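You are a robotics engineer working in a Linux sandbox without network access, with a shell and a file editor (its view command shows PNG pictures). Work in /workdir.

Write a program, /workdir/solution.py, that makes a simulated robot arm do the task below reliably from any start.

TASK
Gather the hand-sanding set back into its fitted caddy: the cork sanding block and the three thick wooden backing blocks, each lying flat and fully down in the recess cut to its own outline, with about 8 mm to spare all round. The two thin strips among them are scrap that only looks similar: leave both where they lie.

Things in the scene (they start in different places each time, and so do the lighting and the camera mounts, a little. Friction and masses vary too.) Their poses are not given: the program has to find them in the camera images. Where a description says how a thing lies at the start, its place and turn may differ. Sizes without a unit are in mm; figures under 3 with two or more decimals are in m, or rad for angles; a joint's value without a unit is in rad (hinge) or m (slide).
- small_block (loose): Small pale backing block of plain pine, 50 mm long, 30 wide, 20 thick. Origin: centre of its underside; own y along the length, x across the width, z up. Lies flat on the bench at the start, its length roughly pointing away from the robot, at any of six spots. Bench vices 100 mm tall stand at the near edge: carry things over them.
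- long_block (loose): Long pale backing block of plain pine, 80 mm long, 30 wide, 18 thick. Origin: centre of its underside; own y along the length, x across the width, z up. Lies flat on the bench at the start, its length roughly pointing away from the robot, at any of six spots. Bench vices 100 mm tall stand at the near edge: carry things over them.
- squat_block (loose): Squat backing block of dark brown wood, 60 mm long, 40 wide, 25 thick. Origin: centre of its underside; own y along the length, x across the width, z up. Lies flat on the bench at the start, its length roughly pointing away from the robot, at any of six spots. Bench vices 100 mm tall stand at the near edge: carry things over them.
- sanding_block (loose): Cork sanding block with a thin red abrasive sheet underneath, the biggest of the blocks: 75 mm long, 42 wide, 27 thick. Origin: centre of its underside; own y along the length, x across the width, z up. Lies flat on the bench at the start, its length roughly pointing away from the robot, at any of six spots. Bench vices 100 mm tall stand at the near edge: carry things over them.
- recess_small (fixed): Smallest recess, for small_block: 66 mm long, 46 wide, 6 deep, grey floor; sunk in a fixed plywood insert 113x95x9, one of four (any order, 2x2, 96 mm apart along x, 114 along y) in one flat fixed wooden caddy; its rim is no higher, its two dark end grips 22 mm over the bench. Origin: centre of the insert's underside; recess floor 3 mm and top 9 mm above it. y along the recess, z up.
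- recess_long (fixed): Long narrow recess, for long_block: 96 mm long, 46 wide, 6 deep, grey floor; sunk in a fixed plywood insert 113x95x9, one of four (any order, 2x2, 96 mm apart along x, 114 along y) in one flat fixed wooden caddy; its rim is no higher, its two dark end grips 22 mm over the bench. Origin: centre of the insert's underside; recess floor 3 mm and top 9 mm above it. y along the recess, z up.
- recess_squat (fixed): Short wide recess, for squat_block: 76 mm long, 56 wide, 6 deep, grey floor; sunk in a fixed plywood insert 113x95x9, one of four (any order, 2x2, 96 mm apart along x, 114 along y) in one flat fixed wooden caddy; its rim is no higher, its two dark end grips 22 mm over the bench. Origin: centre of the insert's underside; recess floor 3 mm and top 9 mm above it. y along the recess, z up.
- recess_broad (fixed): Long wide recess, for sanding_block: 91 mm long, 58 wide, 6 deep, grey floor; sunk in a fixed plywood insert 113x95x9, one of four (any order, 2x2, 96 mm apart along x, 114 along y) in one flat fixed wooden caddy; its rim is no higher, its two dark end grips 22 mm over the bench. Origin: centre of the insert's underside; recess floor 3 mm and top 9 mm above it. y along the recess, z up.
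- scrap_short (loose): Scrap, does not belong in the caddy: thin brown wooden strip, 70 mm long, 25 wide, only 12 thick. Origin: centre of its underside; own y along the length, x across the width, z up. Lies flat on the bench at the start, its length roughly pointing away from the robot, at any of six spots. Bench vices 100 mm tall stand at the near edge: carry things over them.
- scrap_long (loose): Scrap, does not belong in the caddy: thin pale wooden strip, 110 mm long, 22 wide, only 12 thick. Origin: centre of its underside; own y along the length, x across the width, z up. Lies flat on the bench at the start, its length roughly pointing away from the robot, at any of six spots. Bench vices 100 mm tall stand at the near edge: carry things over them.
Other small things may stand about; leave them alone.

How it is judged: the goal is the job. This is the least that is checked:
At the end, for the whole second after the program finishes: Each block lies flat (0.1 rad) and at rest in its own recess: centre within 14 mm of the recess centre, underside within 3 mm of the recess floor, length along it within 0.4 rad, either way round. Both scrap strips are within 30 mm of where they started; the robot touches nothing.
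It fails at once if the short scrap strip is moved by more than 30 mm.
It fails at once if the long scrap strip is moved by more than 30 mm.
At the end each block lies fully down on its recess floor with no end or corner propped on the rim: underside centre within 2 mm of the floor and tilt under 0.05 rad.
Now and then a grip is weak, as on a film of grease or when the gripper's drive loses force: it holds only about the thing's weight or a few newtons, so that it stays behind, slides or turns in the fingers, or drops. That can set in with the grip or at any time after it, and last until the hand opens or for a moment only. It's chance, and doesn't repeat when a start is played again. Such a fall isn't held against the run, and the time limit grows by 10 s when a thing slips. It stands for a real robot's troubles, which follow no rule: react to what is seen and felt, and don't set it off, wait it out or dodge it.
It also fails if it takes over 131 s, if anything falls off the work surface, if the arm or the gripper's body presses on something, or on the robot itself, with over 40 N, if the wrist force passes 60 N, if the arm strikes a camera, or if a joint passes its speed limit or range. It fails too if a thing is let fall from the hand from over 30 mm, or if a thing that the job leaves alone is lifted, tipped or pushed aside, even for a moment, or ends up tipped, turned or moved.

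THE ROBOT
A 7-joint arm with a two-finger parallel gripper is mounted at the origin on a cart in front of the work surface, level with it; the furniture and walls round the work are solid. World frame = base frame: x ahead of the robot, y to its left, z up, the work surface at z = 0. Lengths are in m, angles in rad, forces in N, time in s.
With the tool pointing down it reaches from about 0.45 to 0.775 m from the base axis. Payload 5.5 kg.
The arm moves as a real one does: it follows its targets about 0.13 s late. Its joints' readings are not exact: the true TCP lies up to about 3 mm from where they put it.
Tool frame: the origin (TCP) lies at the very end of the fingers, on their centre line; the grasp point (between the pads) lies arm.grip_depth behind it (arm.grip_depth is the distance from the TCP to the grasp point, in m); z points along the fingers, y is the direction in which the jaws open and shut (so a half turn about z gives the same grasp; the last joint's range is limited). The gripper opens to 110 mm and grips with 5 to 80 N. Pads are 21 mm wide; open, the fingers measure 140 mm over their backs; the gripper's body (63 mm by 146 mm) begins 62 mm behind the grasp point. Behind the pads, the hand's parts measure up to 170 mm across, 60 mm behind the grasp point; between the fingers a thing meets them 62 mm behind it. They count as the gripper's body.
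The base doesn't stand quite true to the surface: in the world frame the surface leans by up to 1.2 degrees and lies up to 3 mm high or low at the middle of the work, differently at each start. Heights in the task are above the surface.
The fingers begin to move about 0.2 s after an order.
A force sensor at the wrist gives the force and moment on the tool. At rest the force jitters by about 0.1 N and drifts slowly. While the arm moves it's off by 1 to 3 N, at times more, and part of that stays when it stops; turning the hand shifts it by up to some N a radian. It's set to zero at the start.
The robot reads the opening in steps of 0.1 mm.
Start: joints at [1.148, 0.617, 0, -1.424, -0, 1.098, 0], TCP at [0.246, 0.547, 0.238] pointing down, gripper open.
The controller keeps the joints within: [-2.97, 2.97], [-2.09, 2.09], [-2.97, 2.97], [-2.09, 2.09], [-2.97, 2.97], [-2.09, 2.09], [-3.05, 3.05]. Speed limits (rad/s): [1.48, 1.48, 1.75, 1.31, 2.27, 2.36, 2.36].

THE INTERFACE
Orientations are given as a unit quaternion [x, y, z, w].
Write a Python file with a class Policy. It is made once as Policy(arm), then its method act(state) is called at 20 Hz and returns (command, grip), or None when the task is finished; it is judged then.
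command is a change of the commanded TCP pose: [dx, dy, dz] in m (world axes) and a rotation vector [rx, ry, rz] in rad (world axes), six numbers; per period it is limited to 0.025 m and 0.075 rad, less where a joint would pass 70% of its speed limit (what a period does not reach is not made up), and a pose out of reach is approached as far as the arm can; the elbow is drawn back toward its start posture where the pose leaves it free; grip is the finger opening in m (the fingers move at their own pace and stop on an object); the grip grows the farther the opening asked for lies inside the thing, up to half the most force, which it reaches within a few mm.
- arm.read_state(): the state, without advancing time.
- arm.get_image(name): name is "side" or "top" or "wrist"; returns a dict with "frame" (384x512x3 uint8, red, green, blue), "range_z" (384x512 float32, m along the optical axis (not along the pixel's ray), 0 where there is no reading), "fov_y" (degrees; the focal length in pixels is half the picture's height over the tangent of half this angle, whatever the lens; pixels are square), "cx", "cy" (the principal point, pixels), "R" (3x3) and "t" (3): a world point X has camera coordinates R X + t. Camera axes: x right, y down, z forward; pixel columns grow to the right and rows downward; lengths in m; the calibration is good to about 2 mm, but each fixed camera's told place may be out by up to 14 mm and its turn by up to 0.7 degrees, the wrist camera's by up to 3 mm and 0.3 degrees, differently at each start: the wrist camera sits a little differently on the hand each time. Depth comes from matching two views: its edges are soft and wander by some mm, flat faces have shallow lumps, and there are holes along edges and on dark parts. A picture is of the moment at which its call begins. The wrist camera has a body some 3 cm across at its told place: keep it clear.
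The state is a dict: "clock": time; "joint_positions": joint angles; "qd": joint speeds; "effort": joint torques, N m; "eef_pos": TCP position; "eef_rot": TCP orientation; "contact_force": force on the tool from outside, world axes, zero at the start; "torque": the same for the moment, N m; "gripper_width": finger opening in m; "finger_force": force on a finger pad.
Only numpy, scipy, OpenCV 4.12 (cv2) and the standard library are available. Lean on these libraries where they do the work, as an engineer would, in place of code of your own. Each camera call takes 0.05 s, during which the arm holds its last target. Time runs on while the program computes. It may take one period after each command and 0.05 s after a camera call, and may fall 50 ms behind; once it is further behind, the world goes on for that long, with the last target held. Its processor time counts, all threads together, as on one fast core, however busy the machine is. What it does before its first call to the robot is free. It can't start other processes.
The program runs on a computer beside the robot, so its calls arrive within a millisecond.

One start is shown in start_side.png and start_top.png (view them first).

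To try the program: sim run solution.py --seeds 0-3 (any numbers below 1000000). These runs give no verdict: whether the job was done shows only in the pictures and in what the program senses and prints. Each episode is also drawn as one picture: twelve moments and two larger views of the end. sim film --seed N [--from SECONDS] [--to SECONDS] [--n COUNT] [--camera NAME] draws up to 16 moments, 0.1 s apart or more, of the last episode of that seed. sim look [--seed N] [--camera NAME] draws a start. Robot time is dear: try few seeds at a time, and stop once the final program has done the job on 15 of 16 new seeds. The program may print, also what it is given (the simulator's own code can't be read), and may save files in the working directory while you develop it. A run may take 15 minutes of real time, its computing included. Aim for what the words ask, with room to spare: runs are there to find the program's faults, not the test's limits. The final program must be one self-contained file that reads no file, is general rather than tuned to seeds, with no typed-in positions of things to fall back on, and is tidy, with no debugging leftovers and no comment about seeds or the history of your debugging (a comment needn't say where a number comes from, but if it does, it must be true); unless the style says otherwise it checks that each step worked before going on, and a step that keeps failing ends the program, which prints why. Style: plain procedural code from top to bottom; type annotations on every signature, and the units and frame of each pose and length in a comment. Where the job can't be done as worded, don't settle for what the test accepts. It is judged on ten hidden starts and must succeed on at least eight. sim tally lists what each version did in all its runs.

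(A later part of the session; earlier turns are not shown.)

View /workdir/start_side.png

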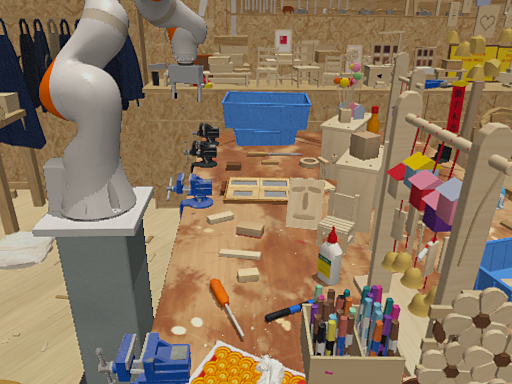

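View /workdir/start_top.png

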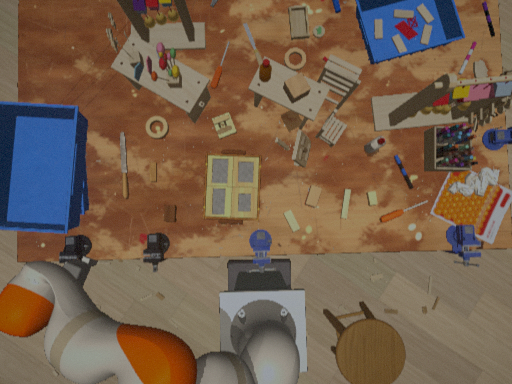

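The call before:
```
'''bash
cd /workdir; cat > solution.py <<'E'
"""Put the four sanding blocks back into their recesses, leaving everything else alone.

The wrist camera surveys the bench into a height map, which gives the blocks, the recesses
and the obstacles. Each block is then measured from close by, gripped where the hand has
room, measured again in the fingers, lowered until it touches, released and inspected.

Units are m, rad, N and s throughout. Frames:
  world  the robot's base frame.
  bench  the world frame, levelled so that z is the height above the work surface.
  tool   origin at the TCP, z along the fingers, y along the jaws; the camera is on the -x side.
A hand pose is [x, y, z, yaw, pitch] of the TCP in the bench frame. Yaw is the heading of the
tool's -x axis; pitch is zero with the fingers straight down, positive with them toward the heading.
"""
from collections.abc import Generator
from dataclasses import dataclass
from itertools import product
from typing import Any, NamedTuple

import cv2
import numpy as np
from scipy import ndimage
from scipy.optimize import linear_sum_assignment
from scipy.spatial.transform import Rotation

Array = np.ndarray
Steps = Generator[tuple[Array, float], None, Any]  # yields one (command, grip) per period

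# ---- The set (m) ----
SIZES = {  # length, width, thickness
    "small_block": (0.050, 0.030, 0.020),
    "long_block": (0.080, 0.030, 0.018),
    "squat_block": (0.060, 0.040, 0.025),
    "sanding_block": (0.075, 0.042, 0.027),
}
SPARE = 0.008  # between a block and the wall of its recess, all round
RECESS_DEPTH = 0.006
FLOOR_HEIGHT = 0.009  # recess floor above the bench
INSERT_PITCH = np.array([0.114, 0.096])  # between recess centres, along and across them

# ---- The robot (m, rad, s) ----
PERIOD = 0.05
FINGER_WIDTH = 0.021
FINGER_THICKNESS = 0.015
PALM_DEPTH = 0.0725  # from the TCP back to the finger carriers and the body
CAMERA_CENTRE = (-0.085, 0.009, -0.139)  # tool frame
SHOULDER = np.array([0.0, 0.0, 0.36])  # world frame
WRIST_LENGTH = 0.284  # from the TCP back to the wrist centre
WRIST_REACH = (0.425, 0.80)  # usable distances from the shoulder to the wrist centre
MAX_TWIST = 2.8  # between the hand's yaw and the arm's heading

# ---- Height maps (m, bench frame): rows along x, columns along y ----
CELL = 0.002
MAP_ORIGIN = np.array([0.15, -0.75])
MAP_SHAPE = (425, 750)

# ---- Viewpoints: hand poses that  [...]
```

View /workdir/dev/a.png

```text
[-0.0007  0.0006  0.    ]
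cloud 0.013566750999999933
small_block [(array([0.3631, 0.2848, 0.0179]), array([0.0743, 0.0243])), (array([ 0.4349, -0.4886,  0.0215]), array([0.0211, 0.0173])), (array([0.4434, 0.0939, 0.0208]), array([0.0849, 0.0174])), (array([ 0.5197, -0.3596,  0.0194]), array([0.0489, 0.0297])), (array([0.5468, 0.5369, 0.019 ]), array([0.0512, 0.0132])), (array([0.7016, 0.082 , 0.0209]), array([0.0851, 0.016 ]))]
long_block [(array([0.361 , 0.2845, 0.0176]), array([0.0782, 0.0282])), (array([ 0.4372, -0.4973,  0.0189]), array([0.0132, 0.0113])), (array([0.4422, 0.0621, 0.0205]), array([0.0256, 0.0173])), (array([0.4441, 0.103 , 0.0206]), array([0.0361, 0.0175])), (array([ 0.5196, -0.3594,  0.0192]), array([0.0491, 0.0316])), (array([0.557 , 0.5367, 0.0179]), array([0.075 , 0.0156])), (array([0.557 , 0.029 , 0.0152]), array([0.0149, 0.0106])), (array([0.5601, 0.0657, 0.0155]), array([0.0294, 0.018 ])), (array([0.559 , 0.17  , 0.0152]), array([0.0149, 0.0085])), (array([0.579 , 0.053 , 0.0152]), array([0.012, 0.012])), (array([0.59  , 0.0768, 0.0153]), array([0.0135, 0.0114])), (array([ 0.612 , -0.001 ,  0.0151]), array([0.0106, 0.0085])), (array([0.6208, 0.0759, 0.0153]), array([0.014, 0.011])), (array([0.6231, 0.1735, 0.0153]), array([0.0155, 0.011 ])), (array([0.637 , 0.094 , 0.0151]), array([0.0106, 0.0085])), (array([ 0.65  , -0.    ,  0.0152]), array([0.01, 0.01])), (array([0.6561, 0.0932, 0.0154]), array([0.0171, 0.0109])), (array([0.6996, 0.053 , 0.0204]), array([0.0276, 0.0174])), (array([0.7009, 0.081 , 0.021 ]), array([0.0149, 0.0107])), (array([0.7023, 0.0955, 0.0206]), array([0.0175, 0.0108])), (array([0.703 , 0.1201, 0.0211]), array([0.0109, 0.0089]))]
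squat_block [(array([ 0.4024, -0.2353,  0.0276]), array([0.072 , 0.0413])), (array([ 0.4231, -0.4553,  0.0239]), array([0.0699, 0.02  ])), (array([0.5249, 0.3475, 0.0246]), array([0.0592, 0.0377]))]
sanding_block [(array([ 0.4023, -0.2355,  0.0277]), array([0.0721, 0.0406])), (array([ 0.4221, -0.45  ,  0.0247]), array([0.0513, 0.0128])), (array([0.5266, 0.3462, 0.0247]), array([0.0551, 0.0348]))]
[(array([0.2911, 0.0127, 0.0098]), array([0.0237, 0.0103])), (array([ 0.2902, -0.011 ,  0.0104]), array([0.011 , 0.0095])), (array([0.3118, 0.6469, 0.0093]), array([0.0166, 0.0123])), (array([0.3521, 0.638 , 0.0104]), array([0.0107, 0.0101])), (array([ 0.4018, -0.2985,  0.0114]), array([0.0193, 0.0149])), (array([ 0.444, -0.52 ,  0.009]), array([0.0107, 0.0099])), (array([0.5176, 0.1381, 0.0095]), array([0.0965, 0.0454])), (array([0.513 , 0.0425, 0.0096]), array([0.064 , 0.0448])), (array([ 0.5539, -0.2154,  0.0111]), array([0.0139, 0.012 ])), (array([0.6316, 0.1334, 0.0095]), array([0.0902, 0.0573])), (array([0.6271, 0.0377, 0.0094]), array([0.0744, 0.0554])), (array([0.6695, 0.5205, 0.0088]), array([0.114, 0.02 ]))]
maps 0.685357566
small_block Plan(cost=np.float64(0.0), hold=Hold(crosswise=False, along=0.0, height=np.float64(0.008), pitch=0.0), opening=0.046, pick=array([ 0.5197, -0.3596,  0.008 , -0.0904,  0.    ]), put=array([ 0.5133,  0.0425,  0.0175, -0.0443,  0.    ])) 0.049892059000000044
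    [ 0.0028  0.002  -0.0001] -0.03075515775134452 [-0.0047  0.0027  1.    ]
    [ 0.001   0.0023 -0.0007] -0.042885360818645246 [ 0.0008 -0.0046  1.    ]
long_block Plan(cost=np.float64(9.58), hold=Hold(crosswise=True, along=0.0072, height=np.float64(0.008), pitch=0.0), opening=0.09, pick=array([0.3593, 0.2915, 0.008 , 1.8112, 0.    ]), put=array([0.5179, 0.1456, 0.0175, 1.5265, 0.    ])) 0.1336500919999999
    [ 0.0034  0.0009 -0.0006] 0.027203633942717964 [-0.0027  0.0044  1.    ]
    [0.0034 0.0003 0.0001] 0.013667571850227933 [0.0001 0.0049 1.    ]
    [ 0.0042 -0.0003 -0.0007] 0.03129146624332346 [0.0003 0.0114 0.9999]
squat_block Plan(cost=np.float64(0.0), hold=Hold(crosswise=False, along=0.0, height=np.float64(0.009000000000000001), pitch=0.0), opening=0.056, pick=array([ 0.5249,  0.3475,  0.009 , -0.1046,  0.    ]), put=array([ 0.6272,  0.0375,  0.0185, -0.0443,  0.    ])) 0.1331425829999997
    [ 0.002  -0.0012 -0.0006] 0.019913603127542423 [ 0.0028 -0.0002  1.    ]
    [ 0.0024 -0.0013 -0.0001] 0.06735306241751804 [0.0052 0.0032 1.    ]
    [ 0.0029 -0.0027 -0.0009] 0.07288431445123011 [0.0035 0.0026 1.    ]
sanding_block Plan(cost=np.float64(2.5), hold=Hold(crosswise=False, along=0.0, height=np.float64(0.011), pitch=0.0), opening=0.052000000000000005, pick=array([ 0.4023, -0.2355,  0.011 , -0.0601,  0.    ]), put=array([ 0.6314,  0.1334,  0.0205, -0.0443,  0.    ])) 0.08814902700000005
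    [ 0.0034 -0.0001  0.0012] 0.058595725140392574 [ 0.0053 -0.0021  1.    ]
    [0.0034 0.0002 0.0006] 0.07841163785631622 [ 0.0027 -0.0082  1.    ]
[0.0007 0.0025 0.    ]
cloud 0.01967016499999996
small_block [(array([0.4575, 0.1059, 0.0209]), array([0.0853, 0.0169])), (array([0.5542, 0.3976, 0.0178]), array([0.0742, 0.0254])), (array([0.563 , 0.5641, 0.0189]), array([0.0409, 0.0128])), (array([ 0.5984, -0.2484,  0.0197]), array([0.0472, 0.0297])), (array([0.7106, 0.1589, 0.0211]), array([0.0835, 0.0159]))]
long_block [(array([0.4572, 0.1071, 0.0205]), array([0.0222, 0.0184])), (array([0.4618, 0.084 , 0.0206]), array([0.0171, 0.0087])), (array([0.4739, 0.1986, 0.0153]), array([0.0177, 0.0129])), (array([0.5302, 0.036 , 0.0153]), array([0.0477, 0.0186])), (array([0.5538, 0.3984, 0.0176]), array([0.0761, 0.0277])), (array([0.529 , 0.108 , 0.0151]), array([0.0128, 0.0106])), (array([0.5728, 0.5614, 0.0177]), array([0.0702, 0.0153])), (array([0.5505, 0.1299, 0.0152]), array([0.0214, 0.0147])), (array([0.5746, 0.0466, 0.0153]), array([0.0273, 0.0154])), (array([0.573 , 0.122 , 0.0151]), array([0.0106, 0.0085])), (array([ 0.5986, -0.2487,  0.0196]), array([0.0476, 0.0301])), (array([0.585 , 0.177 , 0.0152]), array([0.0155, 0.0113])), (array([0.588 , 0.222 , 0.0152]), array([0.0092, 0.0092])), (array([0.596 , 0.126 , 0.0151]), array([0.0099, 0.0099])), (array([0.66  , 0.0639, 0.0153]), array([0.0434, 0.0183])), (array([0.6525, 0.2352, 0.0153]), array([0.0176, 0.0148])), (array([0.6742, 0.211 , 0.0153]), array([0.0548, 0.0131])), (array([0.6815, 0.1727, 0.0153]), array([0.0154, 0.0129])), (array([0.696 , 0.086 , 0.0151]), array([0.0097, 0.0097]))]
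squat_block [(array([ 0.4258, -0.4182,  0.027 ]), array([0.0747, 0.0423])), (array([ 0.4438, -0.2518,  0.0248]), array([0.0578, 0.0372])), (array([ 0.4569, -0.524 ,  0.0242]), array([0.0723, 0.019 ]))]
sanding_block [(array([ 0.4264, -0.4187,  0.0271]), array([0.0729, 0.0419])), (array([ 0.4457, -0.2507,  0.025 ]), array([0.0524, 0.0349])), (array([ 0.4562, -0.5212,  0.0248]), array([0.0579, 0.013 ]))]
[(array([ 0.2921, -0.009 ,  0.0105]), array([0.0193, 0.0133])), (array([0.3199, 0.6399, 0.0096]), array([0.021 , 0.0136])), (array([0.346 , 0.6359, 0.01  ]), array([0.013 , 0.0092])), (array([ 0.4251, -0.1505,  0.0108]), array([0.0134, 0.0116])), (array([0.5188, 0.1686, 0.0096]), array([0.0898, 0.0578])), (array([0.5381, 0.0743, 0.0096]), array([0.0945, 0.0447])), (array([0.5728, 0.3339, 0.0106]), array([0.031 , 0.0219])), (array([0.6303, 0.1917, 0.0096]), array([0.0747, 0.0552])), (array([0.6499, 0.0977, 0.0097]), array([0.0651, 0.0454])), (array([0.6775, 0.5199, 0.0088]), array([0.1122, 0.0203])), (array([0.6451, 0.3437, 0.0106]), array([0.0135, 0.0114]))]
maps 0.6013142629999999
small_block Plan(cost=np.float64(1.0), hold=Hold(crosswise=False, along=0.0, height=np.float64(0.008), pitch=0.0), opening=0.046, pick=array([ 0.5984, -0.2484,  0.008 ,  0.1621,  0.    ]), put=array([0.6498, 0.0977, 0.0176, 0.2047, 0.    ])) 0.04354666399999996
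    [ 0.0004 -0.0002  0.0002] 0.040118923197074 [ 0.0089 -0.0242  0.9997]
long_block Plan(cost=np.float64(1.0), hold=Hold(crosswise=False, along=0.0, height=np.float64(0.008), pitch=0.0), opening=0.046, pick=array([0.5538, 0.3984, 0.008 , 0.4621, 0.    ]), put=array([0.5382, 0.0745, 0.0176, 0.2047, 0.    ])) 0.09613308399999987
    [ 0.0014 -0.0006 -0.0005] 0.005562067744017796 [-0.0008 -0.0053  1.    ]
    [ 0.001 -0.001 -0.   ] -0.004556973412159326 [ 0.0066 -0.0103  0.9999]
    [ 0.0007 -0.0022 -0.0008] 0.049566764359235904 [ 0.0007 -0.0052  1.    ]
squat_block Plan(cost=np.float64(0.0), hold=Hold(crosswise=False, along=0.0, height=np.float64(0.009000000000000001), pitch=0.0), opening=0.056, pick=array([ 0.4438, -0.2518,  0.009 ,  0.5869,  0.    ]), put=array([0.6303, 0.1917, 0.0186, 0.2047, 0.    ])) 0.13269858199999973
    [0.004  0.0014 0.0002] 0.016538216049507337 [-0.0038 -0.015   0.9999]
    [ 0.0031  0.0012 -0.0004] -0.017628784812306453 [-0.0006  0.0021  1.    ]
sanding_block Plan(cost=np.float64(0.0), hold=Hold(crosswise=False, along=0.0, height=np.float64(0.011), pitch=0.0), opening=0.058, pick=array([ 0.4264, -0.4187,  0.011 , -0.3687,  0.    ]), put=array([0.5187, 0.1685, 0.0206, 0.2047, 0.    ])) 0.0943066530000003
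    [0.0041 0.0062 0.0009] 0.19107408823718064 [0.002  0.0191 0.9998]
    [0.0028 0.0024 0.0001] -0.028545117195473146 [0.003  0.0072 1.    ]
[0.0018 0.0001 0.    ]
cloud 0.02537217899999966
small_block [(array([ 0.4029, -0.2927,  0.0192]), array([0.047 , 0.0278])), (array([ 0.443 , -0.5269,  0.0208]), array([0.0149, 0.0116])), (array([0.4837, 0.387 , 0.0179]), array([0.0744, 0.0253])), (array([0.4733, 0.0821, 0.0215]), array([0.0808, 0.0174])), (array([0.495, 0.562, 0.019]), array([0.0408, 0.0136])), (array([0.7222, 0.0155, 0.0211]), array([0.0492, 0.0144])), (array([0.724 , 0.4   , 0.0197]), array([0.017 , 0.0085]))]
long_block [(array([ 0.401 , -0.2934,  0.0188]), array([0.0511, 0.0298])), (array([0.4825, 0.3874, 0.0177]), array([0.0768, 0.0286])), (array([0.5033, 0.5596, 0.0178]), array([0.0653, 0.0167])), (array([ 0.576 , -0.016 ,  0.0152]), array([0.0101, 0.0101])), (array([ 0.644 , -0.04  ,  0.0152]), array([0.0088, 0.0087])), (array([0.6911, 0.0316, 0.0153]), array([0.0195, 0.0105])), (array([ 0.688 , -0.046 ,  0.0152]), array([0.01, 0.01])), (array([0.7204, 0.002 , 0.0206]), array([0.0214, 0.0161])), (array([0.7236, 0.0382, 0.0202]), array([0.011, 0.01 ])), (array([0.7239, 0.4   , 0.0195]), array([0.0213, 0.0086]))]
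squat_block [(array([ 0.4287, -0.4903,  0.0242]), array([0.073 , 0.0193])), (array([0.47  , 0.062 , 0.0226]), array([0.0099, 0.0099])), (array([0.4751, 0.095 , 0.0224]), array([0.0158, 0.0104])), (array([0.5058, 0.4613, 0.0244]), array([0.0585, 0.0387])), (array([ 0.5871, -0.264 ,  0.0272]), array([0.0725, 0.0408]))]
sanding_block [(array([ 0.4292, -0.4889,  0.0249]), array([0.0624, 0.0136])), (array([0.5075, 0.4595, 0.0247]), array([0.0547, 0.034 ])), (array([ 0.5871, -0.2639,  0.0272]), array([0.0723, 0.0404]))]
[(array([0.288 , 0.0144, 0.0095]), array([0.0128, 0.0096])), (array([ 0.293 , -0.0111,  0.0092]), array([0.0156, 0.0112])), (array([0.3148, 0.644 , 0.0097]), array([0.0115, 0.009 ])), (array([0.3479, 0.6366, 0.0098]), array([0.0177, 0.011 ])), (array([0.3501, 0.3457, 0.0095]), array([0.0114, 0.01  ])), (array([ 0.4184, -0.3715,  0.0105]), array([0.0242, 0.0194])), (array([ 0.4803, -0.3667,  0.011 ]), array([0.077 , 0.0222])), (array([0.5354, 0.0214, 0.01  ]), array([0.0933, 0.044 ])), (array([0.5526, 0.1155, 0.0101]), array([0.0742, 0.0538])), (array([0.6233, 0.5129, 0.0083]), array([0.1348, 0.0192])), (array([ 0.6017, -0.3371,  0.0111]), array([0.0406, 0.0244])), (array([0.6479, 0.0004, 0.0095]), array([0.0896, 0.0565])), (array([0.6648, 0.0953, 0.01  ]), array([0.0646, 0.0442])), (array([ 0.6451, -0.3463,  0.0102]), array([0.0137, 0.0112])), (array([0.6784, 0.2754, 0.0118]), array([0.0346, 0.0133])), (array([0.687 , 0.249 , 0.0119]), array([0.0123, 0.0123])), (array([0.7169, 0.2527, 0.0115]), array([0.0242, 0.0112])), (array([0.721 , 0.2758, 0.0117]), array([0.0156, 0.0135]))]
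maps 0.6009926329999997
small_block Plan(cost=np.float64(0.0), hold=Hold(crosswise=False, along=0.0, height=np.float64(0.008), pitch=0.0), opening=0.046, pick=array([ 0.4029, -0.2927,  0.008 , -0.159 ,  0.    ]), put=array([ 0.6649,  0.0952,  0.0179, -0.1802,  0.    ])) 0.040803082000000046
    [ 0.0025  0.0013 -0.0003] -0.021023500612149082 [ 0.0109 -0.0032  0.9999]
    [ 0.0021  0.001  -0.0009] -0.042102983419343154 [-0.001  -0.0207  0.9998]
long_block Plan(cost=np.float64(2.5), hold=Hold(crosswise=False, along=0.0, height=np.float64(0.008), pitch=0.0), opening=0.04, pick=array([ 0.4825,  0.3874,  0.008 , -0.1741,  0.    ]), put=array([ 0.5355,  0.0211,  0.0179, -0.1802,  0.    ])) 0.08749943699999996
    [ 0.0016 -0.0009 -0.0002] 0.008070417462409107 [0.004  0.0126 0.9999]
    [ 0.0034 -0.0005  0.    ] -0.0020992978141149976 [ 0.0041 -0.0078  1.    ]
    [ 0.0031 -0.0007 -0.0008] 0.0002788496739474233 [-0.0014 -0.0069  1.    ]
squat_block Plan(cost=np.float64(0.0), hold=Hold(crosswise=False, along=0.0, height=np.float64(0.009000000000000001), pitch=0.0), opening=0.056, pick=array([0.5058, 0.4613, 0.009 , 0.1798, 0.    ]), put=array([ 0.5527,  0.1156,  0.0189, -0.1802,  0.    ])) 0.1221587340000001
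    [ 0.0022 -0.0023 -0.0006] 0.050047392406631364 [-0.001   0.0014  1.    ]
    [ 0.0026 -0.002  -0.0003] 0.058568349756018545 [0.0009 0.003  1.    ]
sanding_block Plan(cost=np.float64(1.0), hold=Hold(crosswise=False, along=0.0, height=np.float64(0.011), pitch=0.0), opening=0.058, pick=array([ 0.5871, -0.2639,  0.011 ,  0.3396,  0.    ]), put=array([ 0.6476,  0.0007,  0.0209, -0.1802,  0.    ])) 0.12325366299999985
    [0.001  0.     0.0005] -0.015312281827498886 [0.0025 0.0001 1.    ]
```

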